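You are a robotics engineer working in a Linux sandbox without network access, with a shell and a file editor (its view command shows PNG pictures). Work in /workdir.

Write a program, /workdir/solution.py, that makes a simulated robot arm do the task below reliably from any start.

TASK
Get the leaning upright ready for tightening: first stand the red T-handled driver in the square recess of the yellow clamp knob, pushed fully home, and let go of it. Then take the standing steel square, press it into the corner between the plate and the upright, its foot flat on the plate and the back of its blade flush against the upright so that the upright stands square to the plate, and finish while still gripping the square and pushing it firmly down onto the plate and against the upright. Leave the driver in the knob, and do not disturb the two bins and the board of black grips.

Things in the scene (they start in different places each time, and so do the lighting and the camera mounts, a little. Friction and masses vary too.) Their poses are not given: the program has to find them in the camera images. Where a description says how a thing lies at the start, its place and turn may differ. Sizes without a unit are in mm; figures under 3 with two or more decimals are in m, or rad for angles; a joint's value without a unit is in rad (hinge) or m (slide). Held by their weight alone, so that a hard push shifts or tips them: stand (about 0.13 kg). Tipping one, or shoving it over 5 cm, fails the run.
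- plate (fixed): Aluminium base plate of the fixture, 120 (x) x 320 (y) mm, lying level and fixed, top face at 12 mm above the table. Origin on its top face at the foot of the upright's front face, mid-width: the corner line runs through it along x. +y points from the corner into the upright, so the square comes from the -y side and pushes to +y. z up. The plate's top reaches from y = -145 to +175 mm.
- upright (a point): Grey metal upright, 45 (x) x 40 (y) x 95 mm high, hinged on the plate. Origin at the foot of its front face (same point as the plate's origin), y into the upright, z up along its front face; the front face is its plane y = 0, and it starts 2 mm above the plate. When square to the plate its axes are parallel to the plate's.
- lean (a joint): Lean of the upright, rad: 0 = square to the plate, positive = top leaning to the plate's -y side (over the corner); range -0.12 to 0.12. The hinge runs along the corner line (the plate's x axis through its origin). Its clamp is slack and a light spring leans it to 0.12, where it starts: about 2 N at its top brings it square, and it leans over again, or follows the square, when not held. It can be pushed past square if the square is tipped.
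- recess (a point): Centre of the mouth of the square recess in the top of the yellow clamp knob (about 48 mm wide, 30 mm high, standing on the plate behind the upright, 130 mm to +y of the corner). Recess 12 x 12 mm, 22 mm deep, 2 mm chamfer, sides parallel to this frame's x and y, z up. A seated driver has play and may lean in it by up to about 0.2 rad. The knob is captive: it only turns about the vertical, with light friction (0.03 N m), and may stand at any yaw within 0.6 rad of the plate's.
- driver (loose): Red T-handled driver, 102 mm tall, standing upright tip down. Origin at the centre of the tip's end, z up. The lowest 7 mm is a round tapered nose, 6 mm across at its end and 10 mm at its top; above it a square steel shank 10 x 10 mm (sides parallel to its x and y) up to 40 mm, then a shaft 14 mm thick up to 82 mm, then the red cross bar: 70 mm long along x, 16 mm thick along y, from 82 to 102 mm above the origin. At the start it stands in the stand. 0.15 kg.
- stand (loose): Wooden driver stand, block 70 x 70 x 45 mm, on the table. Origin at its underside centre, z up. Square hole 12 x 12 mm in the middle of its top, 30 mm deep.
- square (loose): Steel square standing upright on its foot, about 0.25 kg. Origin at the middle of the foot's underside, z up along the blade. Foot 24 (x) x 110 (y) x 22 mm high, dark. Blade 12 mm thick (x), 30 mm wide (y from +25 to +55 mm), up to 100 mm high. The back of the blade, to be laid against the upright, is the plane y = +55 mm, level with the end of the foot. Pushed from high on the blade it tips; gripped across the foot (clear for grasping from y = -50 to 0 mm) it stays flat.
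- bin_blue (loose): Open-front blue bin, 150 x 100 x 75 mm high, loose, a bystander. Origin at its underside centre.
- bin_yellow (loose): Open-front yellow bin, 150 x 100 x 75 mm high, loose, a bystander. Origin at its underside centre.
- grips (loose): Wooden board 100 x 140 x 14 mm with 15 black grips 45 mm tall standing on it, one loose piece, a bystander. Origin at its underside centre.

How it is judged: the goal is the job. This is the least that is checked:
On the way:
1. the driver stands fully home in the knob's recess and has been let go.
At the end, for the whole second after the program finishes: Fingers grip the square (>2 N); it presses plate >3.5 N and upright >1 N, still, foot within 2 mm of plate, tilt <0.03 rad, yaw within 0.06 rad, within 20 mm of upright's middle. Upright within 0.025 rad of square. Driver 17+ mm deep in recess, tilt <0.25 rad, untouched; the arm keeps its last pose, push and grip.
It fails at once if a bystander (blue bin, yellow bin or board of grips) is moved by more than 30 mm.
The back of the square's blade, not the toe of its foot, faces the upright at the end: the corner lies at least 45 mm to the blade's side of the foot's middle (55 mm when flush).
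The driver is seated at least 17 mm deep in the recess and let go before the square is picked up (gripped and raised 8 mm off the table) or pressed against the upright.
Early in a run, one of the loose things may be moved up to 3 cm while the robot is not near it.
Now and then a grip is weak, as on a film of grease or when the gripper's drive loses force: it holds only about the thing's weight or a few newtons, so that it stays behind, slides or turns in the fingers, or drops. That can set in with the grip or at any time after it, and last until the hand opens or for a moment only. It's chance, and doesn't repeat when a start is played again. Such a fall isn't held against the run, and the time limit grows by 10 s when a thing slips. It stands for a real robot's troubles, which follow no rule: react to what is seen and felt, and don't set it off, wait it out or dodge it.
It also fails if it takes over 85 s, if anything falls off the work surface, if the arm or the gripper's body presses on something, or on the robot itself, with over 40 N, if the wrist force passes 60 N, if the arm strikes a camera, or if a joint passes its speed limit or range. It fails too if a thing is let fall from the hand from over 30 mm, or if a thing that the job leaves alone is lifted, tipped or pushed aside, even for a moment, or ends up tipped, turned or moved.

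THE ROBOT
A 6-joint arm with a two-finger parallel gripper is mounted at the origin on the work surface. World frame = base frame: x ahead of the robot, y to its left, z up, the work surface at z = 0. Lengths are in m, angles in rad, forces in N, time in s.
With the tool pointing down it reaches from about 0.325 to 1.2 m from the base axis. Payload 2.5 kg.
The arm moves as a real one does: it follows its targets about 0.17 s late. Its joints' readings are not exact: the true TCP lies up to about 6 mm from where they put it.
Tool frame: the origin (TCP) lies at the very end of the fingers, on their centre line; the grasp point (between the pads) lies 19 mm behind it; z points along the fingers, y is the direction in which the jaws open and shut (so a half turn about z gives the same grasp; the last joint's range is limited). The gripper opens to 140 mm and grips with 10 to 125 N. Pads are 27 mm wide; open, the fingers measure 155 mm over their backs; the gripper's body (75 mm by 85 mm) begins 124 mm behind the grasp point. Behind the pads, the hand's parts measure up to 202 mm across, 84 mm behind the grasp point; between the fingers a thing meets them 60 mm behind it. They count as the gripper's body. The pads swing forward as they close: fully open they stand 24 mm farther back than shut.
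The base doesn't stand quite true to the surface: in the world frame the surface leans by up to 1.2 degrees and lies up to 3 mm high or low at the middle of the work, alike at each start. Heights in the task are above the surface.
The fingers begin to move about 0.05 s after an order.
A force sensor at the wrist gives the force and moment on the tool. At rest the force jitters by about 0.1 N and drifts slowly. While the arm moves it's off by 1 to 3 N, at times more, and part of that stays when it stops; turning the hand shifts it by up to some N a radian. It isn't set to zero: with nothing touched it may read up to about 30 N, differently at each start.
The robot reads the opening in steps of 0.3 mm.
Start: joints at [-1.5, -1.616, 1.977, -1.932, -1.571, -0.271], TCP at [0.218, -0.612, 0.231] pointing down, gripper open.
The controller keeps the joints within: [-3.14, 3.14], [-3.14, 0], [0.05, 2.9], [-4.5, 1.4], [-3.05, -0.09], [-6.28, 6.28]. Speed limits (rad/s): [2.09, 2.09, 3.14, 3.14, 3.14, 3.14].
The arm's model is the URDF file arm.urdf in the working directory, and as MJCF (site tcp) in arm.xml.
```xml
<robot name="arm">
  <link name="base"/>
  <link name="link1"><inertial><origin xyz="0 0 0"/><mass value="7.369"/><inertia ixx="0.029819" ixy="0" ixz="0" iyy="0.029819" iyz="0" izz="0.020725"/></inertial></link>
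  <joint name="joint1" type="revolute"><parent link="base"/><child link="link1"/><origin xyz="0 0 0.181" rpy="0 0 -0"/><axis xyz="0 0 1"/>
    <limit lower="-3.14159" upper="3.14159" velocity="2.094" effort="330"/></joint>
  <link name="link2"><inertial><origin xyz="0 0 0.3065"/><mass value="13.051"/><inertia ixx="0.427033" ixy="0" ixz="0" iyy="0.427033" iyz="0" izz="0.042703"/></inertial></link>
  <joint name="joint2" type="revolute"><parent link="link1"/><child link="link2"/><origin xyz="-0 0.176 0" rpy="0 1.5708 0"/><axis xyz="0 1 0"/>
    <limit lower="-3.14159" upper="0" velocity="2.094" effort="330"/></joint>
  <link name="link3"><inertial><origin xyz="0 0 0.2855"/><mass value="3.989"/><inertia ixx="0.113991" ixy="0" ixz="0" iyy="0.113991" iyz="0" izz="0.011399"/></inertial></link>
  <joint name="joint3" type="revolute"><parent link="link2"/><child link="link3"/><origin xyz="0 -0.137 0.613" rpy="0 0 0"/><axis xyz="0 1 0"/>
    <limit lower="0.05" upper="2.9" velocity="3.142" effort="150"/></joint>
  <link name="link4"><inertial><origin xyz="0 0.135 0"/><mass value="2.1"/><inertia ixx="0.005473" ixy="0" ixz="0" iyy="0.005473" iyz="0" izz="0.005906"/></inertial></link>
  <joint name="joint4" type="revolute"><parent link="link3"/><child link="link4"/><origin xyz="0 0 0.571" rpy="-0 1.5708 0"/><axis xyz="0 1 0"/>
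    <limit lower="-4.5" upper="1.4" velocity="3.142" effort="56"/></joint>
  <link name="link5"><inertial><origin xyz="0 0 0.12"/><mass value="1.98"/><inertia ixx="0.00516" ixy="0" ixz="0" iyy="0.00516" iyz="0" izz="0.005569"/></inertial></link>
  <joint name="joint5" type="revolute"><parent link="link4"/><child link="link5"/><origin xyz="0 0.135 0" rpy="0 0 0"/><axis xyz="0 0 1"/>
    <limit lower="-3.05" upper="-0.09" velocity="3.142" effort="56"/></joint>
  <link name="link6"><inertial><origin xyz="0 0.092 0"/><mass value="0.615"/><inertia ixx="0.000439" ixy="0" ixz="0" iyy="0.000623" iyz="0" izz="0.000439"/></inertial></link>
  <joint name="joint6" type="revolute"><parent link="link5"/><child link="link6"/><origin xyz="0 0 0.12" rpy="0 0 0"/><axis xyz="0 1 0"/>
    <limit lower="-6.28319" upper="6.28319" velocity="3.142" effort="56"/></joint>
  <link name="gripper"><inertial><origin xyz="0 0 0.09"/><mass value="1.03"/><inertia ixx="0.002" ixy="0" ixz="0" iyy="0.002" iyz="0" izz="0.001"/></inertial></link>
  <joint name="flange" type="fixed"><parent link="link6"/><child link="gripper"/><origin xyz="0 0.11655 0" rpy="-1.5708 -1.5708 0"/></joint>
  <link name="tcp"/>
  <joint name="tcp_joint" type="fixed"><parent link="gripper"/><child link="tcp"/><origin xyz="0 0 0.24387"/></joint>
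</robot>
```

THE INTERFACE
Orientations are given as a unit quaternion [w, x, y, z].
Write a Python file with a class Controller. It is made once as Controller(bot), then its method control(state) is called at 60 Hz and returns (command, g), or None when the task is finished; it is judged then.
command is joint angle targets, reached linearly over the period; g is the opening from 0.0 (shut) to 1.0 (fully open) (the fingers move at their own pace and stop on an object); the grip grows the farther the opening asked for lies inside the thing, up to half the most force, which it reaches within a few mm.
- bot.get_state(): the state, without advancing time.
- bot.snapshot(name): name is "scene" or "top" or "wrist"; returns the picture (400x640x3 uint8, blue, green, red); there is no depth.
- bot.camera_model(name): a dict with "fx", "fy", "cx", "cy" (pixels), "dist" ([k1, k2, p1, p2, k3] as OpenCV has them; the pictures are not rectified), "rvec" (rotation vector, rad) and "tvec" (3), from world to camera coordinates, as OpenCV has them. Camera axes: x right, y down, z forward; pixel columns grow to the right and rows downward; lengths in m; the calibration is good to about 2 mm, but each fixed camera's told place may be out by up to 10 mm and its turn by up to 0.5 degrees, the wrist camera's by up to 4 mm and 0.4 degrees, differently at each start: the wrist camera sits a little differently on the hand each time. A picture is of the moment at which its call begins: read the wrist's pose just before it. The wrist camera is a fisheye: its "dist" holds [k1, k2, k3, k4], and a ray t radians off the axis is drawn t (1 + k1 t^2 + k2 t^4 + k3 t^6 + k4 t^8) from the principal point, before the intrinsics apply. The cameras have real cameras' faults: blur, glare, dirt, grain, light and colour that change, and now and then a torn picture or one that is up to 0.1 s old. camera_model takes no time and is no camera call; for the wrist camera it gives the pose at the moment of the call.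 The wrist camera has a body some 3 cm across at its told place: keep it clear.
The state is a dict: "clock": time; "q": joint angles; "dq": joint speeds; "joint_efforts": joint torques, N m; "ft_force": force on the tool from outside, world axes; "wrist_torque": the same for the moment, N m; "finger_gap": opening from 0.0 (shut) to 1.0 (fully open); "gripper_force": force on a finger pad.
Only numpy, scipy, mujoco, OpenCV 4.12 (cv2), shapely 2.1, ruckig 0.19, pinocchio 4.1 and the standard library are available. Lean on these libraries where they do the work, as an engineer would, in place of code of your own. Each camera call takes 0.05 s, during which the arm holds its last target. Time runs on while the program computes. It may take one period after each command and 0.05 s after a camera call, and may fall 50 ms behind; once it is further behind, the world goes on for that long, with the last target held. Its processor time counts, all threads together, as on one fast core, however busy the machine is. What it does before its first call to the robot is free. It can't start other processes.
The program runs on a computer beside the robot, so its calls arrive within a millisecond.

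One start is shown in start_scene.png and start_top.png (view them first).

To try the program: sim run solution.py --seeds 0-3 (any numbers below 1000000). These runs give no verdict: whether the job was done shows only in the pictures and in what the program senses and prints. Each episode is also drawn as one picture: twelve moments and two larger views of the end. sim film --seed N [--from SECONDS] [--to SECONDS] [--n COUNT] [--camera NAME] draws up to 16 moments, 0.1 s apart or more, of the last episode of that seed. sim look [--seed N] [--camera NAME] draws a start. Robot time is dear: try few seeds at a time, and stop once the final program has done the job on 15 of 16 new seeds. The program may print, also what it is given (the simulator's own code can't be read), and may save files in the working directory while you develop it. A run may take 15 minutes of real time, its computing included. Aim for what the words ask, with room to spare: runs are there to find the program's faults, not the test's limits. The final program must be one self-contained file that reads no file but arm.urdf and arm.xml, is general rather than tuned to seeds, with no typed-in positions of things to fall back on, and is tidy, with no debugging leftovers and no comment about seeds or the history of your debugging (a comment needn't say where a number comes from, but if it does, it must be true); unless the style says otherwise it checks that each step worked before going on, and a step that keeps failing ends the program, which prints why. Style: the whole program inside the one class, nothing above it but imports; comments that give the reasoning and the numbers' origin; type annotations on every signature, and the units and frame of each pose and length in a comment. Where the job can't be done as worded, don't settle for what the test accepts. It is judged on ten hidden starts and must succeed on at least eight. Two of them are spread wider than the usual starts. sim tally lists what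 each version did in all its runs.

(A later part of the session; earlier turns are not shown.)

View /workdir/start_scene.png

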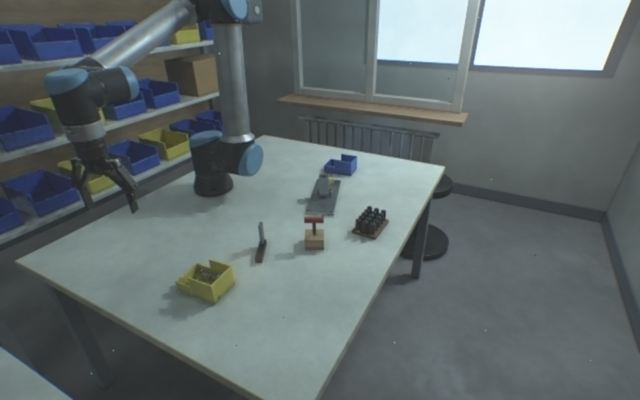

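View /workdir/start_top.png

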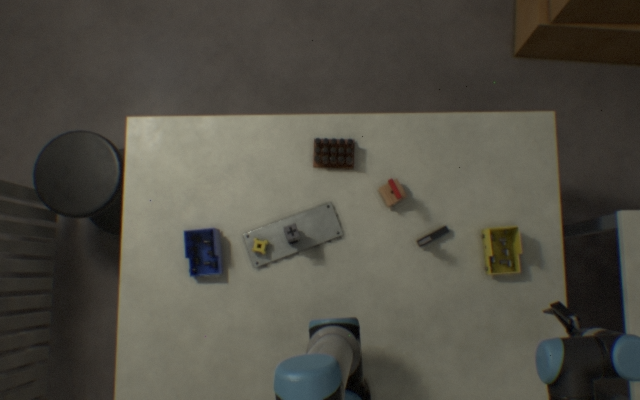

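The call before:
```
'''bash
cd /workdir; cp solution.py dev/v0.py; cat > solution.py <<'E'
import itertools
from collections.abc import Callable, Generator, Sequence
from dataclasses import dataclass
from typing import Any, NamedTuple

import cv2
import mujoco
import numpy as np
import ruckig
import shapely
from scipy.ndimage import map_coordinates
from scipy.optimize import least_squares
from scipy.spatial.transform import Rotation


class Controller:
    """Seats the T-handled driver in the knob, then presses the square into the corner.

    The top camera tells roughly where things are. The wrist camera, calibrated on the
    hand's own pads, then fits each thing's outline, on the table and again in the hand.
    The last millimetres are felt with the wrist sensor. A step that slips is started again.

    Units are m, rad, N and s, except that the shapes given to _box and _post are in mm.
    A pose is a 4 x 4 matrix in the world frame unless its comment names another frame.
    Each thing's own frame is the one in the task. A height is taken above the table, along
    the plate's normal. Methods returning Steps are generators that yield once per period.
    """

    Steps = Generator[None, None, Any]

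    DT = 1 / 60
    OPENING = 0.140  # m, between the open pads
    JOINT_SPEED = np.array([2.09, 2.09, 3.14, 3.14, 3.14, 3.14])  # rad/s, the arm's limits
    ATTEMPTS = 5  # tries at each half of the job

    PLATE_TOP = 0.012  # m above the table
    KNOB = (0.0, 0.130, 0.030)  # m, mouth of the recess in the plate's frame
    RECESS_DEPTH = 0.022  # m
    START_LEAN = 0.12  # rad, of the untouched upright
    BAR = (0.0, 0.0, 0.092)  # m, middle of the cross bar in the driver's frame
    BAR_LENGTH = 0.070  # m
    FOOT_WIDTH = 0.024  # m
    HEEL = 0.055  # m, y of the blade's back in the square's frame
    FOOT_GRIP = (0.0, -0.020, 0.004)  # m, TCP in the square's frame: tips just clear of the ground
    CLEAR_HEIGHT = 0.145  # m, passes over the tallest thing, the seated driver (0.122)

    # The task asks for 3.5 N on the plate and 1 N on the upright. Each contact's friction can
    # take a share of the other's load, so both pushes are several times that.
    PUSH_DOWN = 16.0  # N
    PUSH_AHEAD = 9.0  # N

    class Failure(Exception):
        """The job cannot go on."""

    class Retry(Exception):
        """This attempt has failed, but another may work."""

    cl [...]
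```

            return [self._level(foot[:3, 3], self._yaw_of(foot) + turn, height) @ self._pose((0, shift, 0))
                    for turn in np.add.outer((0, np.pi), (-0.15, 0, 0.15)).ravel() for shift in (0, 0.012)]

        grounds = {self._ground(self._apply(foot, (0, y, 0))) for y in (-0.065, 0, 0.065)}
        postures = [(flat(ground), (0.004, 0.008, 0.002, 0, 0, 0.1)) for ground in sorted(grounds)]
        if len(grounds) > 1:  # one end up on the plate's edge
            postures.append(([pose @ self._pose(turn=(pitch, 0, 0)) for pose in flat(0.008) for pitch in (-0.14, 0.14)],
                             (0.004, 0.008, 0.003, 0.05, 0, 0.1)))
        # On its side the thinner blade sinks until its top touches: 6 mm in 78 mm, 0.077 rad.
        sides = [pose @ self._pose(turn=(0, side * (np.pi / 2 + 0.077), 0)) @ self._pose((0, -0.006, -0.011))
                 for pose in flat(self._ground(foot[:3, 3]) + 0.013)[1::2] for side in (-1, 1)]
        return postures + [(sides, (0.002, 0.008, 0.004, 0.1, 0.03, 0.03))]

    def _stand_square_up(self, square: np.ndarray) -> Steps:
        """Takes a toppled square by the blade's edges and turns it a quarter turn onto its foot."""
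        up, tilt = self._up(), np.pi / 4
        pinch = self._apply(square, (0, 0.04, 0.05))  # on the blade, the pads clear of the foot
        yaw = float(np.arctan2(square[1, 2], square[0, 2]))  # the hand leans towards the blade's top, camera uppermost
        ground = self._ground(pinch)
        grasp = self._hand_at(pinch, yaw, ground + 0.002 + 0.0135 * np.sin(tilt)) @ self._pose(turn=(0, -tilt, 0))
        grasp = grasp @ self._pose((0, 0, self._setback(0.03)))
        self.gap = 0.05
        yield from self._move(self._raised(grasp, 0.14), settle=False)
        yield from self._move(self._raised(grasp, 0.03), 0.3)
        yield from self._probe(-up, 0.03, 0.03, 5, self._force())
        yield from self._close_on(0.03)
        held = np.linalg.inv(self._tool()) @ square
        upright = self._level(self._apply(square, (0, 0, 0.03)), self._ahead_yaw(square, -np.pi / 2), ground + 0.02)
        yield from self._move(self._raised(self.target, 0.06), 0.15, settle=False, holding=0.03)
        yield from self._move(upright @ np.linalg.inv(held), 0.25, holding=0.03)
        yield from self._set_down(0.026, 0.07)

    def _pick_square(self, square: np.ndarray) -> Steps:
        """Grips the foot, the camera over the blade. Returns the square's pose in the tool frame."""
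        grip = self._pose(self.FOOT_GRIP, (0, 0, np.pi / 2)) @ self._pose(turn=(np.pi, 0, 0))  # square's frame
        self.gap = 0.042  # narrow, as the stand or a bin may be close
        if abs(self._turn_of(np.linalg.inv(self.target) @ square @ grip)[2]) > 0.4:
            yield from self._move(self._raised(square @ grip, self.CLEAR_HEIGHT), settle=False)
        yield from self._move(self._raised(square @ grip, 0.105), 0.4, settle=False)
        yield from self._move(self._raised(square @ grip, 0.03), 0.25)
        # From here the blade's top is only 0.16 m from the camera, so its size gives the height well.
        square, support = self._fit(self._look(), self.square_parts, [square], (0.002, 0.002, 0.003, 0, 0, 0.02))
        if support < 0.5:
            raise self.Retry("it was lost from sight")
        yield from self._move(self._raised(square @ grip, 0.022), 0.15)
        if (yield from self._probe(-self._up(), 0.022, 0.03, 5, self._force())):
            if (np.linalg.inv(square) @ self.target)[2, 3] > 0.009:
                raise self.Retry("the fingers were blocked on the way down")
            yield from self._move(self._raised(self.target, 0.003), 0.1)
        yield from self._close_on(self.FOOT_WIDTH)
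        # Closing centres and turns it; its pitch is still that of the surface it rests on.
        view = self._look()
        square, _ = self._fit(view, self.square_parts, [square], (0.002, 0.002, 0.001, 0, 0.003, 0.03))
        return np.linalg.inv(view.tool) @ square

    def _check_square(self, view: View, held: np.ndarray) -> None:
        """Raises Retry unless the square sits in the fingers as it was gripped (held, tool frame)."""
        seen, support = self._fit(view, self.square_parts, [view.tool @ held], (0.0005, 0.002, 0.002, 0.03, 0.005, 0.005),
                                  self.FOOT_GRIP)
        change = np.linalg.inv(view.tool @ held) @ seen
        slid = np.linalg.norm(self._apply(change, self.FOOT_GRIP) - self.FOOT_GRIP)
        if support < 0.45 or slid > 0.003 or abs(self._turn_of(change)[0]) > 0.03:
            raise self.Retry("it has moved in the fingers")
        if not self._holds(self.FOOT_WIDTH) or self._grip_is_weak():
            raise self.Retry("the grip does not hold")

    def _carry_square(self, held: np.ndarray) -> Steps:
        """Brings the heel to 20 mm before the corner, 9 mm clear of the upright's overhanging top."""
        goal = self.plate @ self._pose((0, -self.HEEL - 0.02, 0))
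        start = self.target @ held
        height, route = self._route(start, goal)
        yield from self._move(self._raised(self.target, 0.022 - self._height(start[:3, 3])), 0.1, holding=self.FOOT_WIDTH)
        self._check_square(self._look(), held)
        if height > 0.022:
            yield from self._move(self._raised(self.target, height - 0.022), 0.2, settle=False, holding=self.FOOT_WIDTH)
        for stop in route:
            yield from self._move(self._level(stop[:3, 3], self._yaw_of(stop), height) @ np.linalg.inv(held), 0.22,
                                  settle=False, holding=self.FOOT_WIDTH)
        yield from self._move(self._raised(goal, 0.005) @ np.linalg.inv(held), 0.15, holding=self.FOOT_WIDTH)

    def _route(self, start: np.ndarray, goal: np.ndarray) -> tuple[float, list[np.ndarray]]:
        """Chooses the foot's carrying height and the square's poses on the way, at most one before the goal.

        Low is best (22 mm, 10 mm over the plate), where a slip leaves it standing. If no low way is
        free it goes over the bins (75 mm) and has only the upright and the driver to avoid.
        """
        body = self._box((-24, -55, 0), (24, 55, 0))  # the foot with the fingers' backs
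        fixture = self._footprint(self.plate, self._box((-35, -12, 0), (35, 175, 0)))
        others = self.bystanders.difference(self.stand.buffer(0.025)).buffer(-0.01).buffer(0.01)
        # m of clearance; the bystanders were only seen from afar, and may have been moved since.
        obstacles = [(fixture, 0.005), (self.stand, 0.015), (others, 0.04)]
        turn = self._yaw_of(np.linalg.inv(start) @ goal)
        middle = (start[:3, 3] + goal[:3, 3]) / 2
        routes = [[goal]] + [[self._level(middle + (x, y, 0), self._yaw_of(start) + share * turn, 0), goal]
                             for x, y in itertools.product(np.arange(-0.24, 0.25, 0.03), repeat=2) for share in (0, 1)
                             if np.linalg.norm(middle[:2] + (x, y)) > 0.37]
        lengths = [np.linalg.norm(np.diff([pose[:2, 3] for pose in [start] + route], axis=0), axis=1).sum()
                   for route in routes]

        def free(route: list[np.ndarray], shape: shapely.Geometry, margin: float) -> bool:
            if shape.is_empty:
                return True
            # Something that is already closer at either end must only not be closed in on.
            least = min(margin, *(shape.distance(self._footprint(end, body)) - 0.001 for end in (start, goal)))
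            for a, b in itertools.pairwise([start] + route):
                for share in np.linspace(0, 1, 12)[1:]:
                    pose = a @ self._pose(turn=(0, 0, share * self._yaw_of(np.linalg.inv(a) @ b)))
                    pose[:3, 3] += share * (b - a)[:3, 3]
                    if shape.distance(self._footprint(pose, body)) <= max(least, 0):
                        return False
            return True

        for height, avoided in ((0.022, obstacles), (0.09, obstacles[:1])):
            for index in np.argsort(np.round(lengths, 4), kind="stable")[:250]:
                if all(free(routes[index], *obstacle) for obstacle in avoided):
                    return height, routes[index]
        return self.CLEAR_HEIGHT, [goal]

    def _press_square(self, held: np.ndarray) -> Steps:
        """Feels for the plate, slides into the corner just above it, then loads both faces."""
        up, ahead = self._up(), self.plate[:3, 1]
        view = self._look()
        self._check_square(view, held)
        # The cross, seen now and once more when pushed up, tells the upright's lean whatever the arm's errors.
        plate, support = self._fit(view, self._leaning_cross(), [self.plate], (0.002, 0.002, 0.0005, 0, 0, 0),
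                                   hidden_by=self._placed(view.tool @ held, self.square_parts))
        plate = plate if support > 0.5 else self.plate
        zero = self._force()
        for _ in range(3):
            if not (yield from self._probe(-up, 0.009, 0.006, 3, zero)):
                raise self.Retry("the foot was not felt on the plate")
            yield from self._wait(0.15)
            landed = self._tool()[:3, 3] @ up
            # Off the plate, no friction masks the upright's force.
            yield from self._move(self._raised(self.target, 0.001), 0.05, settle=False)
            to_corner = -self._apply(np.linalg.inv(plate) @ self.target @ held, (0, self.HEEL, 0))[1]
            # The upright's spring gives 2 N at most, so 5 N is the heel at the hinge.
            if not (yield from self._probe(ahead, to_corner + 0.004, 0.01, 5, zero)):
                raise self.Retry("the corner was not felt")
            wanted = self.PUSH_DOWN * up - self.PUSH_AHEAD * ahead  # N, world axes, force on the tool
            yield from self._press(-self.PUSH_AHEAD * ahead, zero, 0.5)
            yield from self._press(wanted, zero, 2.0)
            yield from self._wait(0.3)
            view = self._look()
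            self._check_square(view, held)
            cross, support = self._fit(view, self.cross_parts, [plate], (0, 0, 0, 0.05, 0, 0))
            lean = self._turn_of(np.linalg.inv(plate) @ cross)[0] if support > 0.5 else 0.0
            heel = self._apply(np.linalg.inv(plate) @ view.tool @ held, (0, self.HEEL, 0))  # m, plate's frame
            yield from self._wait(0.15)
            # Sinking 2 mm more, the fingertips would be bearing the load in place of the foot.
            if np.linalg.norm(self._force() - zero - wanted) > 4 or landed - self._tool()[:3, 3] @ up > 0.002:
                raise self.Retry("the push did not last")
            if abs(heel[1]) > 0.004 or self._grip_is_weak():
                raise self.Retry("the heel is not held in the corner")
            if abs(lean) < 0.012:  # half of what the task allows
                return
            # The square is pitched in the hand by as much as the upright leans: back off and correct that.
            held = held @ self._about((0, self.HEEL, 0), self._pose(turn=(lean, 0, 0)))
            yield from self._move(plate @ self._pose((0, -self.HEEL - 0.004, 0.004)) @ np.linalg.inv(held), 0.05)
        raise self.Retry("the upright does not come square")

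    # ------------------------------------------------------------------- motion

    def _fk(self, q: np.ndarray) -> np.ndarray:
        """The TCP's pose for joint angles q."""
        self.data.qpos[:] = q
        mujoco.mj_kinematics(self.model, self.data)
        pose = np.eye(4)
        pose[:3, :3], pose[:3, 3] = self.data.site("tcp").xmat.reshape(3, 3), self.data.site("tcp").xpos
        return pose

    def _ik(self, goal: np.ndarray, q: np.ndarray) -> np.ndarray:
        """Joint angles near q that put the TCP at goal, by damped Newton steps."""
        jacobian = np.zeros((6, 6))
        low, high = self.model.jnt_range.T
        for _ in range(30):
            pose = self._fk(q)
            error = np.r_[goal[:3, 3] - pose[:3, 3], self._turn_of(goal[:3, :3] @ pose[:3, :3].T)]
            if np.abs(error).max() < 2e-6 and np.all((q > low + 0.02) & (q < high - 0.02)):
                return q
            mujoco.mj_comPos(self.model, self.data)
            mujoco.mj_jacSite(self.model, self.data, jacobian[:3], jacobian[3:], self.model.site("tcp").id)
            q = q + np.linalg.solve(jacobian.T @ jacobian + 1e-6 * np.eye(6), jacobian.T @ error)
        raise self.Failure(f"the arm cannot reach {goal[:3, 3].round(3)}")

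    def _tool(self) -> np.ndarray:
        """The TCP's measured pose."""
        return self._fk(self.state["q"])

    def _force(self, samples: int = 8) -> np.ndarray:
        """N, world axes. The sensor is not zeroed, so only differences from a reading at rest are used."""
        return np.mean(self.forces[-samples:], axis=0)

    def _command(self, goal: np.ndarray) -> Steps:
        """Steps the TCP to a pose close by; in several periods if a joint would pass 80 % of its speed limit."""
        start, step = self.q, self._ik(goal, self.q) - self.q
        count = int(np.abs(step / self.JOINT_SPEED).max() / self.DT / 0.8) + 1
        self.target = goal
        for i in range(1, count + 1):
            self.q = start + step * i / count
            yield

    def _wait(self, seconds: float) -> Steps:
        for _ in range(round(seconds / self.DT)):
            yield

    def _settle(self) -> Steps:
        """Waits until the arm has caught up, then for the 0.1 s that a picture may be old."""
        for _ in range(40):
            yield
            if np.abs(self.state["q"] - self.q).max() < 4e-4:
                break
        yield from self._wait(0.1)

    def _move(self, goal: np.ndarray, speed: float = 0.5, settle: bool = True, holding: float = 0.0) -> Steps:
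        """Moves the TCP straight to goal (speed in m/s), watching the grip on a thing holding m wide."""
        start, zero = self.target, self._force()
        shift = goal[:3, 3] - start[:3, 3]
        # The hand's yaw is kept in -2 .. 4.28 rad, which keeps the last joint within its range.
        first, last = ((self._ahead_yaw(pose, np.pi / 2) + 2) % (2 * np.pi) for pose in (start, goal))
        tilt = self._turn_of(np.linalg.inv(start) @ self._pose(turn=(0, 0, first - last)) @ goal)
        # Turns are timed as the path of a point 0.25 m off the axis, tilts as that of the wrist, 0.36 m back.
        length = max(np.linalg.norm(shift), 0.25 * abs(last - first), 0.36 * np.linalg.norm(tilt), 1e-4)
        problem, profile = ruckig.InputParameter(1), ruckig.Trajectory(1)
        problem.target_position = [length]
        problem.max_velocity, problem.max_acceleration, problem.max_jerk = [speed], [2.5 * speed], [20 * speed]
        ruckig.Ruckig(1).calculate(problem, profile)
        for t in np.arange(self.DT, profile.duration + self.DT, self.DT):
            done = profile.at_time(min(t, profile.duration))[0][0] / length
            pose = self._pose(turn=(0, 0, done * (last - first))) @ start @ self._pose(turn=done * tilt)
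            pose[:3, 3] = start[:3, 3] + done * shift
            yield from self._command(pose)
            if holding and not self._holds(holding):
                yield from self._settle()
                raise self.Retry("it has dropped")
        if settle:
            yield from self._settle()

    def _rise(self) -> Steps:
        """Lifts the hand straight up until it clears everything."""
        rise = self.CLEAR_HEIGHT - self._height(self.target[:3, 3])
        if rise > 0.001:
            yield from self._move(self._raised(self.target, rise), 0.3, settle=False)

    def _travel(self, goal: np.ndarray) -> Steps:
        yield from self._rise()
        yield from self._move(goal)

    def _probe(self, direction: np.ndarray, distance: float, speed: float, limit: float,
               zero: np.ndarray, give: float = 0.0) -> Steps:
        """Moves along direction (world axes) until resisted by limit N; returns whether it was.

        Sideways forces over 0.5 N, the sensor's noise at these speeds, are given way to at give m/s per N.
        """
        start, pace, overrun = self.target[:3, 3], 0.0, 0.0
        while overrun < 0.3:  # s, for the lagging arm to cover the distance too
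            force = self._force(2) - zero
            if -force @ direction > limit:
                lead = max((self.target - self._tool())[:3, 3] @ direction, 0)
                yield from self._command(self._pose(-lead * direction) @ self.target)
                return True
            left = max(distance - (self.target[:3, 3] - start) @ direction, 0)
            pace = min(speed, pace + 0.2 * self.DT, left / self.DT)
            overrun += self.DT * (left < 1e-6)
            side = force - (force @ direction) * direction
            side *= 1 - 0.5 / max(np.linalg.norm(side), 0.5)
            yield from self._command(self._pose((pace * direction + give * side) * self.DT) @ self.target)
        return False

    def _press(self, wanted: np.ndarray, zero: np.ndarray, seconds: float, gain: float = 0.00013) -> Steps:
        """Servos the force on the tool to wanted (N, world axes) at gain m/s per N.

        Contacts measure up to 30 N/mm, so the usual gain closes the loop in 0.25 s, just slower than the arm's lag.
        """
        for _ in range(round(seconds / self.DT)):
            pace = np.clip(gain * (self._force(2) - zero - wanted), -0.003, 0.003)
            yield from self._command(self._pose(pace * self.DT) @ self.target)

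    def _open(self, gap: float) -> Steps:
        self.gap = gap
        for _ in range(60):
            yield
            if abs(self.state["finger_gap"] * self.OPENING - gap) < 0.001:
                break

    def _close_on(self, width: float) -> Steps:
        """Closes gently (50 mm/s) to 8 mm inside a thing width m wide, which gives the full grip."""
        opening = self.gap
        while self.gap > width - 0.008:
            self.gap -= 0.05 * self.DT
            yield
        yield from self._wait(0.2)
        if not self._holds(width):
            yield from self._open(opening)
            raise self.Retry("the fingers did not close on it")

    def _holds(self, width: float) -> bool:
        """Whether the pads have stopped on a thing width m wide. A firm grip reads about 3 mm less."""
        return -0.0055 < self.state["finger_gap"] * self.OPENING - width < 0.004

    def _grip_is_weak(self) -> bool:
        """A sound grip reads about 62 N."""
        return self.state["gripper_force"] < 45

    def _set_down(self, distance: float, gap: float) -> Steps:
        """Lowers the hand by distance m, or until its load is borne, and opens it to gap m."""
        yield from self._settle()
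        yield from self._probe(-self._up(), distance, 0.025, 5, self._force())
        yield from self._open(gap)
        yield from self._wait(0.2)

    # ------------------------------------------------------------------- vision

    def _look(self, name: str = "wrist") -> View:
        """Takes a picture, the arm at rest. The median of three removes a torn one and some grain."""
        camera, state = self.bot.camera_model(name), self.bot.get_state()
        a, b, c = (self.bot.snapshot(name) for _ in range(3))
        return self._view(name, np.maximum(np.minimum(a, b), np.minimum(np.maximum(a, b), c)), camera, state)

    def _view(self, name: str, image: np.ndarray, camera: dict[str, Any], state: dict[str, Any]) -> View:
        # The brightest greys are the table: dividing by them takes out the light's strength and colour.
        sample = image[::4, ::4].reshape(-1, 3).astype(np.float32)
        white = np.median(sample[np.argsort(sample.min(axis=1))[int(0.7 * len(sample)):]], axis=0)
        balanced = cv2.GaussianBlur(image / np.maximum(white, 1), (0, 0), 0.7)
        blue, green, red = cv2.split(balanced)
        total = blue + green + red + 0.15
        # Red is not divided by the brightness, or the bar's dim mirror image in the pads would count as bar.
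        cues = {"red": 1.5 * np.minimum(red - green, red - 2 * green + blue),
                "yellow": 4 * (np.minimum(green, red) - blue) / total,
                "wood": 4 * (red - blue) / total,
                "dark": -2 * np.sqrt(total / 3),
                "any": 2 * np.sqrt(balanced + 0.05)}
        matrix = np.array([[camera["fx"], 0, camera["cx"]], [0, camera["fy"], camera["cy"]], [0, 0, 1]])
        return self.View(image, cues, matrix, np.array(camera["dist"]),
                         np.linalg.inv(self._pose(camera["tvec"], camera["rvec"])), self._fk(state["q"]),
                         state["finger_gap"] * self.OPENING, name == "wrist")

    def _camera(self, view: View) -> np.ndarray:
        """The camera's pose."""
        return view.told @ self.mount_fix if view.on_wrist else view.told

    @staticmethod
    def _pixels(view: View, points: np.ndarray) -> np.ndarray:
        """Pixels of points given in the camera's frame (m)."""
        if view.on_wrist:
            return cv2.fisheye.distortPoints((points[:, :2] / points[:, 2:])[None], view.matrix, view.dist)[0]
        return cv2.projectPoints(points, np.zeros(3), np.zeros(3), view.matrix, view.dist)[0][:, 0]

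    def _project(self, view: View, points: np.ndarray) -> np.ndarray:
        """Pixels of points given in the world frame (m)."""
        return self._pixels(view, self._apply(np.linalg.inv(self._camera(view)), points))

    def _calibrate(self, view: View) -> bool:
        """Finds how the wrist camera really sits from where the pads appear; returns whether they were found."""
        camera = self._camera(view)
        seen, support = self._fit(view, self._hand_parts(view.gap), [view.tool], (0.003, 0.003, 0.003, 0.001, 0.001, 0.004),
                                  self._apply(np.linalg.inv(view.tool), camera[:3, 3]), hand_hides=False, reach=14)
        if support > 0.55:
            self.mount_fix = np.linalg.inv(view.told) @ view.tool @ np.linalg.inv(seen) @ camera
        return support > 0.55

    def _flatten(self, view: View, image: np.ndarray, frame: np.ndarray, span: float, cell: float) -> np.ndarray:
        """Resamples image onto frame's x-y plane: span m to each side, cell m a pixel."""
        size = 2 * round(span / cell) + 1
        ticks = ((np.arange(48) + 0.5) * size / 48 - size / 2) * cell  # a coarse grid, then interpolated
        x, y = np.meshgrid(ticks, ticks)
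        pixels = self._project(view, self._apply(frame, np.c_[x.ravel(), y.ravel(), np.zeros(x.size)]))
        grid = cv2.resize(pixels.reshape(48, 48, 2).astype(np.float32), (size, size))
        return cv2.remap(image, grid, None, cv2.INTER_LINEAR, borderValue=float(np.median(image[::4, ::4])))

    def _spot(self, top: View, cue: str, size: tuple[float, float], height: float) -> list[np.ndarray]:
        """_search over the top picture, without what is out of reach or is the robot's own hand."""
        centre = top.told[:3, 3] - top.told[:3, 2] * top.told[2, 3] / top.told[2, 2]
        hand = shapely.LineString(self._project(top, self._apply(top.tool, [(0, 0, 0), (0, 0, -0.36)])))
        return [pose for pose in self._search(top, cue, size, height, centre, 0.7, 14)
                if 0.3 < np.linalg.norm(pose[:2, 3]) < 1.1
                and hand.distance(shapely.Point(self._project(top, pose[None, :3, 3])[0])) > 0.1 * top.matrix[0, 0]]

    def _search(self, view: View, cue: str, size: tuple[float, float], height: float,
                centre: np.ndarray, span: float, count: int = 1) -> list[np.ndarray]:
        """Poses, best first, of level rectangles (size in m, x by y) that stand out from their surroundings.

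        They are sought at the given height, within span m of centre (world frame).
        """
        image, cell = view.cues[cue], 0.002 if view.on_wrist else 0.004
        if view.on_wrist:
            hand = np.zeros(image.shape, np.uint8)
            for part in self._placed(view.tool, self._hand_parts(view.gap)):
                cv2.fillConvexPoly(hand, cv2.convexHull(self._project(view, part.corners).astype(np.int32)), 1)
            image = np.where(cv2.dilate(hand, self._disc(13)), np.median(image[::4, ::4]), image)
        frame = self._level(centre, 0, height)
        flat = self._flatten(view, image, frame, span, cell)
        middle = (len(flat) // 2, len(flat) // 2)
        wide, long, band = (round(side / cell) for side in (*size, 0.01))
        across, along = (wide + band) // 2 + 1, (long + band) // 2 + 1
        best, best_yaw = np.full(flat.shape, -np.inf, np.float32), np.zeros(flat.shape)
        for degrees in range(0, 180, 6):
            turn = cv2.getRotationMatrix2D(middle, degrees, 1)
            turned = cv2.warpAffine(flat, turn, flat.shape, borderMode=cv2.BORDER_REPLICATE)
            sides, ends = cv2.blur(turned, (band, long)), cv2.blur(turned, (wide, band))
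            beside = [np.roll(sides, across, 1), np.roll(sides, -across, 1), np.roll(ends, along, 0), np.roll(ends, -along, 0)]
            # Counting the worst side extra rejects the rims of larger things.
            score = cv2.blur(turned, (wide, long)) - (np.max(beside, axis=0) + np.mean(beside, axis=0)) / 2
            score = cv2.warpAffine(score, turn, flat.shape, flags=cv2.INTER_LINEAR | cv2.WARP_INVERSE_MAP)
            best_yaw[score > best] = np.radians(degrees)
            best = np.maximum(best, score)
        found = []
        for _ in range(count):
            u, v = cv2.minMaxLoc(best)[3]
            found.append(frame @ self._pose(((u - middle[0]) * cell, (v - middle[1]) * cell, 0), (0, 0, best_yaw[v, u])))
            cv2.circle(best, (u, v), round(0.05 / cell), -9, -1)
        return found

    def _fit(self, view: View, parts: Sequence[Part], guesses: Sequence[np.ndarray], slack: Sequence[float],
             pivot: Sequence[float] = (0, 0, 0), hidden_by: Sequence[Part] = (), hand_hides: bool = True,
             reach: float = 10) -> tuple[np.ndarray, float]:
        """Moves a thing until its outline lies on the picture's edges: (pose, share of the outline found).

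        slack says how far a guess may be off: shifts (m) and turns about pivot (rad), both in the
        thing's frame; 0 locks one. hidden_by is in the world frame; reach, in pixels, is the first search's.
        """
        hiding = list(hidden_by)
        if hand_hides:
            hiding += self._placed(view.tool, self._hand_parts(view.gap))
        to_camera = np.linalg.inv(self._camera(view))
        covers = shapely.union_all([self._silhouette(view, part.corners)[2] for part in self._placed(to_camera, hiding)])
        shapely.prepare(covers)
        spread = np.diag(slack)[:, np.flatnonzero(slack)]

        def moved(guess: np.ndarray, x: np.ndarray) -> np.ndarray:
            change = spread @ x
            return guess @ self._about(pivot, self._pose(change[:3], change[3:]))

        def refine(guess: np.ndarray, x: np.ndarray, reaches: Sequence[float]) -> tuple[float, np.ndarray, np.ndarray]:
            def misfit(x: np.ndarray) -> np.ndarray:
                pixels = self._pixels(view, self._apply(to_camera @ moved(guess, x), points))
                miss = ((pixels - pixel) * normal).sum(axis=1) - offset
                # Cauchy loss on the edges only: shadows and grain give false ones.
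                return np.r_[x, 0.6 * weight * soft * np.sign(miss) * np.sqrt(np.log1p((miss / soft) ** 2))]

            for size in (*reaches, 3):
                points, pixel, normal, cues = self._outline(view, parts, to_camera @ moved(guess, x), covers)
                if len(points) < 25:
                    return 0.0, guess, x
                offset, weight = self._edges(view, pixel, normal, cues, size)
                support, soft = float(np.mean(weight * (np.abs(offset) < 1.3))), size / 3
                x = least_squares(misfit, x, max_nfev=4).x
            return support, guess, x

        # Every guess gets a short try; the two best are finished.
        tries = [refine(guess, np.zeros(spread.shape[1]), (reach, reach / 2)) for guess in guesses]
        tries = [refine(*tries[i][1:], (4, 2, 2)) for i in np.argsort([-each[0] for each in tries])[:2]]
        support, guess, x = tries[int(np.argmax([each[0] for each in tries]))]
        return moved(guess, x), support

    @staticmethod
    def _silhouette(view: View, corners: np.ndarray) -> tuple[np.ndarray, np.ndarray, shapely.Polygon]:
        """A convex part's outline (corners in the camera's frame, m).

        Returns its closed ring of corners, the same in undistorted pixels, and that area with 2 pixels to spare.
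        """
        flat = corners[:, :2] / corners[:, 2:] * view.matrix[0, 0]
        order = cv2.convexHull(flat.astype(np.float32), returnPoints=False).ravel()
        order = np.r_[order, order[0]]
        return corners[order], flat[order], shapely.Polygon(flat[order]).buffer(2, join_style="mitre")

    def _outline(self, view: View, parts: Sequence[Part], pose: np.ndarray,
                 covers: shapely.Geometry) -> tuple[np.ndarray, np.ndarray, np.ndarray, np.ndarray]:
        """Samples every 3 pixels the visible outline of a thing whose pose is in the camera's frame.

        Returns the points (m, thing's frame), their pixels, the outward normals there, and their cues.
        """
        silhouettes = [self._silhouette(view, part.corners) for part in self._placed(pose, parts)]
        points, tangents, cues = [], [], []
        for part, (ring, flat, _) in zip(parts, silhouettes):
            lengths = np.r_[0, np.cumsum(np.linalg.norm(np.diff(flat, axis=0), axis=1))]
            along = np.arange(1.5, lengths[-1] if part.cue else 0, 3)
            side = np.searchsorted(lengths, along) - 1
            tangent = np.diff(ring, axis=0)[side]
            point = ring[side] + tangent * ((along - lengths[side]) / np.diff(lengths)[side])[:, None]
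            rays = point[:, :2] / point[:, 2:] * view.matrix[0, 0]
            free = ~shapely.contains_xy(covers, rays)
            for other, (_, _, area) in zip(parts, silhouettes):
                if other is not part and other.layer >= part.layer:
                    free &= ~shapely.contains_xy(area, rays)
            points.append(point[free])
            tangents.append(tangent[free])
            cues += [part.cue] * int(free.sum())
        point, tangent = np.vstack(points), np.vstack(tangents)
        if not len(point):
            return point, point[:, :2], point[:, :2], np.array(cues)
        pixel = self._pixels(view, point)
        normal = (self._pixels(view, point + 0.01 * tangent) - pixel)[:, ::-1] * (1, -1)
        normal /= np.linalg.norm(normal, axis=1, keepdims=True)
        inside = ((pixel > 4) & (pixel < np.array(view.image.shape[1::-1]) - 5)).all(axis=1)
        return self._apply(np.linalg.inv(pose), point)[inside], pixel[inside], normal[inside], np.array(cues)[inside]

    @staticmethod
    def _edges(view: View, pixel: np.ndarray, normal: np.ndarray, cues: np.ndarray,
               reach: float) -> tuple[np.ndarray, np.ndarray]:
        """The best edge within reach pixels along each normal: its offset (pixels) and strength (0 to 1).

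        A cue must fall outwards; for bare steel, which may be lighter or darker, any change of colour counts.
        """
        steps = np.arange(-reach - 1, reach + 1.01, 0.5)
        slope = np.zeros((len(pixel), len(steps) - 2))
        for cue in set(cues):
            mine = cues == cue
            probes = (pixel[mine, None] + steps[:, None] * normal[mine, None]).astype(np.float32)
            profile = cv2.remap(view.cues[cue], probes, None, cv2.INTER_LINEAR, borderMode=cv2.BORDER_REPLICATE)
            fall = profile[:, :-2] - profile[:, 2:]
            slope[mine] = np.sqrt(np.mean(fall ** 2, axis=2)) if cue == "any" else fall
        steps = steps[1:-1]
        peak = np.clip((slope * np.exp(-0.5 * (steps / reach) ** 2)).argmax(axis=1), 1, len(steps) - 2)
        before, top, after = (slope[np.arange(len(pixel)), peak + k] for k in (-1, 0, 1))
        between = np.clip(0.5 * (before - after) / np.minimum(before - 2 * top + after, -1e-6), -1, 1)
        return steps[peak] + 0.5 * between, np.clip(top / 0.06, 0, 1)

    @staticmethod
    def _disc(pixels: int) -> np.ndarray:
        return cv2.getStructuringElement(cv2.MORPH_ELLIPSE, (pixels, pixels))

    # ------------------------------------------------------------------- shapes

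    def _build_shapes(self) -> None:
        """Shapes in mm, each in its thing's frame.

        They are the task's, except for the bar's rounded outline, the knob's lobes, the plate's
        screws and the cross on the upright, which were measured in wrist pictures.
        """
        box, post, part = self._box, self._post, self.Part
        low, high = np.array([-34.5, -7.3, 82]), np.array([34.5, 7.3, 102])
        bar = np.vstack([box(low + 2 * cut, high - 2 * cut) for cut in 1 - np.eye(3)])
        self.driver_parts = [part(bar, "red", 3), part(post(0, 0, 7, 40, 82), "any", 2),
                             part(box((-5, -5, 7), (5, 5, 40)), "any", 1)]
        self.stand_parts = [part(box((-35, -35, 0), (35, 35, 45)), "wood", 0)]
        self.square_parts = [part(box((-12, -55, 0), (12, 55, 22)), "dark", 0),
                             part(box((-6, 25, 22), (6, 55, 100)), "any", 1),
                             part(box((-6, 25, 100), (6, 55, 100)), "any", 2)]
        self.knob_parts = [part(box((-19, -19, -28), (19, 19, 0)), "yellow", 1)] + [
            part(post(x, y, 6.2, -28, -3), "yellow", 1) for x in (-17.6, 17.6) for y in (-17.6, 17.6)]
        self.screw_parts = [part(post(x, y, 4.9, 0.5), "dark", 0) for x in (-48.3, 48.3) for y in (-132, 160.5)]
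        self.cross_parts = [part(box((-15, 16, 96.5), (15, 24, 96.5)), "dark", 2),
                            part(box((-4, 5, 96.5), (4, 35, 96.5)), "dark", 2)]
        self.plate_corners = box((-60, -145, 0), (60, 175, 0))

    def _leaning_cross(self) -> list[Part]:
        """The untouched upright's cross, in the plate's frame."""
        return self._placed(self._pose(turn=(self.START_LEAN, 0, 0)), self.cross_parts)

    def _hand_parts(self, gap: float) -> list[Part]:
        """The pads, and rough hulls of the links behind them, in the tool frame, at an opening of gap m."""
        inner, tip = 500 * gap + 0.4, -1000 * self._setback(gap)  # mm
        pads = [self._box((-13.2, s * inner, tip - 65), (13.2, s * (inner + 7), tip)) for s in (-1, 1)]
        links = [np.vstack([self._box((-14, s * (inner + 10), tip - 68), (17, s * (inner + 40), tip - 48)),
                            self._box((-18, s * 8, -160), (20, s * 65, -159))]) for s in (-1, 1)]
        return [self.Part(pad, "dark", 0) for pad in pads] + [self.Part(link, "", 1) for link in links]

    @staticmethod
    def _setback(gap: float) -> float:
        """m by which the fingertips stand behind the TCP: a 0.1 m arc through 0 when shut and 24 mm when open."""
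        return float(0.1 * (0.9988 - np.sqrt(1 - ((gap / 2 - 0.0049) / 0.1) ** 2)))

    @staticmethod
    def _box(low: Sequence[float], high: Sequence[float]) -> np.ndarray:
        """Corners (m) of a box given in mm."""
        return np.array(list(itertools.product(*zip(low, high))), float) / 1000

    @staticmethod
    def _post(x: float, y: float, radius: float, *levels: float) -> np.ndarray:
        """Corners (m) of circles at one or more levels of z, all given in mm."""
        angles = np.arange(16) * np.pi / 8
        return np.array([(x + radius * np.cos(a), y + radius * np.sin(a), z) for z in levels for a in angles]) / 1000

    def _placed(self, pose: np.ndarray, parts: Sequence[Part]) -> list[Part]:
        return [part._replace(corners=self._apply(pose, part.corners)) for part in parts]

    def _footprint(self, pose: np.ndarray, corners: np.ndarray) -> shapely.Polygon:
        """The shadow on the world's x-y plane (m) of a convex shape at pose."""
        return shapely.convex_hull(shapely.multipoints(self._apply(pose, corners)[:, :2]))

    # -------------------------------------------------------------------- poses

    @staticmethod
    def _pose(shift: Sequence[float] = (0, 0, 0), turn: Sequence[float] = (0, 0, 0)) -> np.ndarray:
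        """A pose from a position (m) and a rotation vector (rad)."""
        pose = np.eye(4)
        pose[:3, :3], pose[:3, 3] = cv2.Rodrigues(np.array(turn, float))[0], shift
        return pose

    def _about(self, pivot: Sequence[float], change: np.ndarray) -> np.ndarray:
        """The same change, turning about pivot (m) rather than about the origin."""
        return self._pose(pivot) @ change @ self._pose(np.negative(pivot))

    @staticmethod
    def _apply(pose: np.ndarray, points: Any) -> np.ndarray:
        return np.asarray(points) @ pose[:3, :3].T + pose[:3, 3]

    @staticmethod
    def _turn_of(pose: np.ndarray) -> np.ndarray:
        return Rotation.from_matrix(pose[:3, :3]).as_rotvec()

    @staticmethod
    def _yaw_of(pose: np.ndarray) -> float:
        """The heading of pose's x axis."""
        return float(np.arctan2(pose[1, 0], pose[0, 0]))

    @staticmethod
    def _ahead_yaw(pose: np.ndarray, plus: float = 0.0) -> float:
        """The heading of pose's y axis, plus an angle."""
        return float(np.arctan2(pose[1, 1], pose[0, 1])) + plus

    def _nearest_yaw(self, yaw: float, period: float) -> float:
        """Of the yaws equal to yaw but for period, the one nearest the hand's yaw at the end of the job."""
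        usual = self._ahead_yaw(self.plate)
        return usual + (yaw - usual + period / 2) % period - period / 2

    def _up(self) -> np.ndarray:
        """The table's normal, world axes."""
        return self.plate[:3, 2]

    def _height(self, point: np.ndarray) -> float:
        return float((point - self.plate[:3, 3]) @ self._up() + self.PLATE_TOP)

    def _ground(self, point: np.ndarray) -> float:
        """The height of what lies under a world point: the plate or the table."""
        return self.PLATE_TOP * self._footprint(self.plate, self.plate_corners).contains(shapely.Point(point[:2]))

    def _raised(self, pose: np.ndarray, rise: float) -> np.ndarray:
        return self._pose(rise * self._up()) @ pose

    def _level(self, point: np.ndarray, yaw: float, height: float) -> np.ndarray:
        """A pose level with the table, at the given height over or under a world point."""
        pose = self._pose(point, np.cross((0, 0, 1), self._up())) @ self._pose(turn=(0, 0, yaw))
        return self._raised(pose, height - self._height(point))

    def _hand_at(self, point: np.ndarray, yaw: float, height: float, ahead: float = 0.0) -> np.ndarray:
        """A TCP pose pointing down, the camera's side towards yaw, with the world point ahead m that way."""
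        return self._level(point, yaw, height) @ self._pose((-ahead, 0, 0), (np.pi, 0, 0))
E
cat > dev/wrap.py <<'E'


import pickle as _pk, time as _tm
_Base = Controller
class Controller(_Base):
    def __init__(s, bot):
        s.shots=[]; s.log=[]; s.fits=[]; s.notes=[]; s.gw=None
        super().__init__(bot); s.tag=abs(int(s.state['ft_force'][0]*1000))
    def _view(s,name,image,camera,state):
        v=super()._view(name,image,camera,state); v.idx=len(s.shots); s.shots.append(dict(name=name,im=image,cam=camera,st=state,label='%.1f'%state['clock'])); return v
    def _fit(s,view,parts,guesses,slack,*a,**k):
        p,sup=super()._fit(view,parts,guesses,slack,*a,**k)
        import sys; who=sys._getframe(1).f_code.co_name
        s.fits.append(dict(who=who,idx=view.idx,parts=[tuple(x) for x in parts],guess=guesses[0],pose=p,sup=sup,mount=s.mount_fix,hand=k.get('hand_hides',True),hiding=[tuple(x) for x in k.get('hidden_by',())]))
        return p,sup
    def _route(s,a,b):
        t=_tm.process_time(); h,r=super()._route(a,b); print(' route',h,len(r),'%.2fs'%(_tm.process_time()-t)); return h,r
    def _probe(s,d,dist,sp,lim,z,give=0.0):
        r=yield from super()._probe(d,dist,sp,lim,z,give)
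        if give: print(' t%.1f insert'%s.state['clock'],r,'tcp',(np.linalg.inv(s.plate)@s._tool())[:3,3]*1e3,'F',s._force(2)-z,'grip %.0f'%s.state['gripper_force'])
        s.zero=z
        return r
    def control(s,st):
        s.log.append(dict(st,cmd=s.q.copy(),g=s.gap,target=s.target))
        try: r=super().control(st)
        except Exception:
            import traceback; print(traceback.format_exc()); r=None
        if r is None:
            _pk.dump((s.shots,s.log,s.fits,s.plate),open(f'dev/data/r_{s.tag}.pkl','wb'))
            f=s.fits[-1]; print('tag',s.tag,'t',round(st['clock'],1),'lean',s._turn_of(np.linalg.inv(f['guess'])@f['pose'])[0].round(4),'F',s.plate[:3,:3].T@(s._force()-getattr(s,'zero',0)),'up',s.plate[:3,2]*1e3,'minsup',[(f['who'],round(f['sup'],2)) for f in s.fits if f['sup']<.7])
        return r
np.set_printoptions(precision=1,suppress=True,linewidth=200)
E
cat > dev/fits.py <<'E'
import sys,pickle; sys.path.insert(0,'.')
import numpy as np,cv2,shapely
from solution import Controller
np.set_printoptions(precision=1,suppress=True,linewidth=200)
shots,log,fits,plate=pickle.load(open(f'dev/data/r_{sys.argv[1]}.pkl','rb'))
class B:
    def get_state(s): return shots[0]['st']
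c=Controller(B()); c.plate=plate; best={}
for f in fits:
    k=(f['idx'],f['who'],len(f['parts']))
    if k not in best or f['sup']>best[k]['sup']: best[k]=f
ims={}
for k,f in best.items():
    s=shots[f['idx']]; v=c._view(s['name'],s['im'],s['cam'],s['st']); c.mount_fix=f['mount']
    if k[0] not in ims:
        ims[k[0]]=cv2.resize(cv2.convertScaleAbs(s['im'],alpha=140/np.median(s['im'])),None,fx=1.5,fy=1.5,interpolation=cv2.INTER_CUBIC); cv2.putText(ims[k[0]],f"{k[0]} t={s['label']}",(230,25),0,.8,(0,255,255),2)
    hid=(c._placed(v.tool,c._hand_parts(v.gap)) if f['hand'] else [])+[c.Part(*x) for x in f['hiding']]; tc=np.linalg.inv(c._camera(v))
    cov=shapely.union_all([c._silhouette(v,p.corners)[2] for p in c._placed(tc,hid)])
    _,px,_,_=c._outline(v,[c.Part(*x) for x in f['parts']],tc@f['pose'],cov)
    for p in px: cv2.circle(ims[k[0]],tuple(np.round(p*1.5+.25).astype(int)),1,(0,255,0) if f['sup']>.5 else (255,0,255),-1)
    D=np.linalg.inv(f['guess'])@f['pose']; print(k,s['label'],'sup %.2f'%f['sup'],'n',len(px),'d',D[:3,3]*1e3,c._turn_of(D)*1e3,'h %.1f'%(c._height(f['pose'][:3,3])*1e3))
o=[im[:560,220:780] for i,im in ims.items() if len(sys.argv)<3 or str(i) in sys.argv[2].split(',')]
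while len(o)%4:o.append(o[0]*0)
cv2.imwrite('m.png',np.vstack([np.hstack(o[i:i+4]) for i in range(0,len(o),4)])); print('up',plate[:3,2]*1e3)
E
bash dev/go.sh 3-5
```

```text
seed 3: ran (73.32 s, 7.0 s of it while the program computed)
  peaks (forces smoothed over 0.04 s; joint_speed as a share of its limit): {'wrist_N': 14.68, 'joint_speed': 0.55}
  printed:
     t17.5 insert True tcp [  0.7 131.5  81.1] F [-2.6  0.  11. ] grip 65
    pressing the square home: the thing is not where it was expected
    pressing the square home: the thing is not where it was expected
    pressing the square home: the thing is not where it was expected
     route 0.022 1 0.03s
    Done: the driver is seated and the square is pressed into the corner.
    tag 4012 t 72.0 lean -0.0024 F [-2.2 -7.4 14.4] up [  0.7 -16.8 999.9] minsup [('_find_square', 0.4), ('_find_square', 0.52), ('_find_square', 0.49), ('_find_square', 0.32), ('_find_square', 0.32), ('_find_square', 0.49), ('_find_square', 0.54), ('_find_square', 0.44), ('_find_square', 0.36), ('_find_square', 0.5), ('_find_square', 0.31), ('_find_square', 0.38), ('_find_square', 0.45), ('_find_square', 0.3), ('_find_square', 0.27), ('_find_square', 0.35), ('_find_square', 0.34), ('_find_square', 0.39), ('_find_square', 0.35), ('_find_square', 0.38), ('_find_square', 0.33), ('_find_square', 0.54), ('_find_square', 0.43), ('_find_square', 0.38), ('_find_square', 0.5), ('_find_square', 0.31), ('_find_square', 0.39), ('_find_square', 0.47), ('_find_square', 0.37), ('_find_square', 0.35), ('_find_square', 0.36), ('_find_square', 0.51), ('_find_square', 0.21), ('_find_square', 0.26), ('_find_square', 0.31), ('_find_square', 0.36), ('_find_square', 0.54), ('_find_square', 0.6), ('_find_square', 0.34), ('_find_square', 0.5), ('_find_square', 0.32), ('_find_square', 0.39)]
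seed 4: ran (64.11 s, 5.08 s of it while the program computed)
  peaks (forces smoothed over 0.04 s; joint_speed as a share of its limit): {'wrist_N': 15.45, 'joint_speed': 0.7}
  printed:
     t17.4 insert True tcp [  0.3 130.9  81.6] F [-2.6  0.9  9.9] grip 64
    pressing the square home: the thing is not where it was expected
    pressing the square home: the thing is not where it was expected
     route 0.022 1 0.03s
    Done: the driver is seated and the square is pressed into the corner.
    tag 9952 t 62.8 lean -0.0023 F [-2.1 -8.7 14.7] up [ -3.1 -15.  999.9] minsup [('_in_hole', 0.66), ('_find_square', 0.41), ('_find_square', 0.29), ('_find_square', 0.47), ('_find_square', 0.33), ('_find_square', 0.32), ('_find_square', 0.4), ('_find_square', 0.1), ('_find_square', 0.19), ('_find_square', 0.11), ('_find_square', 0.14), ('_find_square', 0.12), ('_find_square', 0.22), ('_find_square', 0.39), ('_find_square', 0.51), ('_find_square', 0.32), ('_find_square', 0.27), ('_find_square', 0.34), ('_find_square', 0.34), ('_find_square', 0.09), ('_find_square', 0.18), ('_find_square', 0.13), ('_find_square', 0.14), ('_find_square', 0.12), ('_find_square', 0.22), ('_find_square', 0.39), ('_find_square', 0.51), ('_find_square', 0.31), ('_find_square', 0.29), ('_find_square', 0.35), ('_find_square', 0.42), ('_find_square', 0.11), ('_find_square', 0.19), ('_find_square', 0.11), ('_find_square', 0.14), ('_find_square', 0.14), ('_find_square', 0.22)]
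seed 5: ran (43.48 s, 1.32 s of it while the program computed)
  peaks (forces smoothed over 0.04 s; joint_speed as a share of its limit): {'wrist_N': 16.04, 'joint_speed': 0.73}
  printed:
     t17.8 insert True tcp [  0.2 130.9  81.5] F [-2.2  0.6  9.5] grip 65
     route 0.022 1 0.02s
    Done: the driver is seated and the square is pressed into the corner.
    tag 1988 t 42.1 lean -0.0025 F [-2.1 -8.9 14.6] up [ -3.3 -17.2 999.8] minsup [('_insert_driver', 0.7), ('_find_square', 0.17), ('_find_square', 0.16), ('_find_square', 0.14), ('_find_square', 0.29), ('_find_square', 0.09), ('_find_square', 0.1)]
seed 3 drawn, picture: /workdir/pics/film_9_3.png
seed 4 drawn, picture: /workdir/pics/film_9_4.png
seed 5 drawn, picture: /workdir/pics/film_9_5.png
3 run
```

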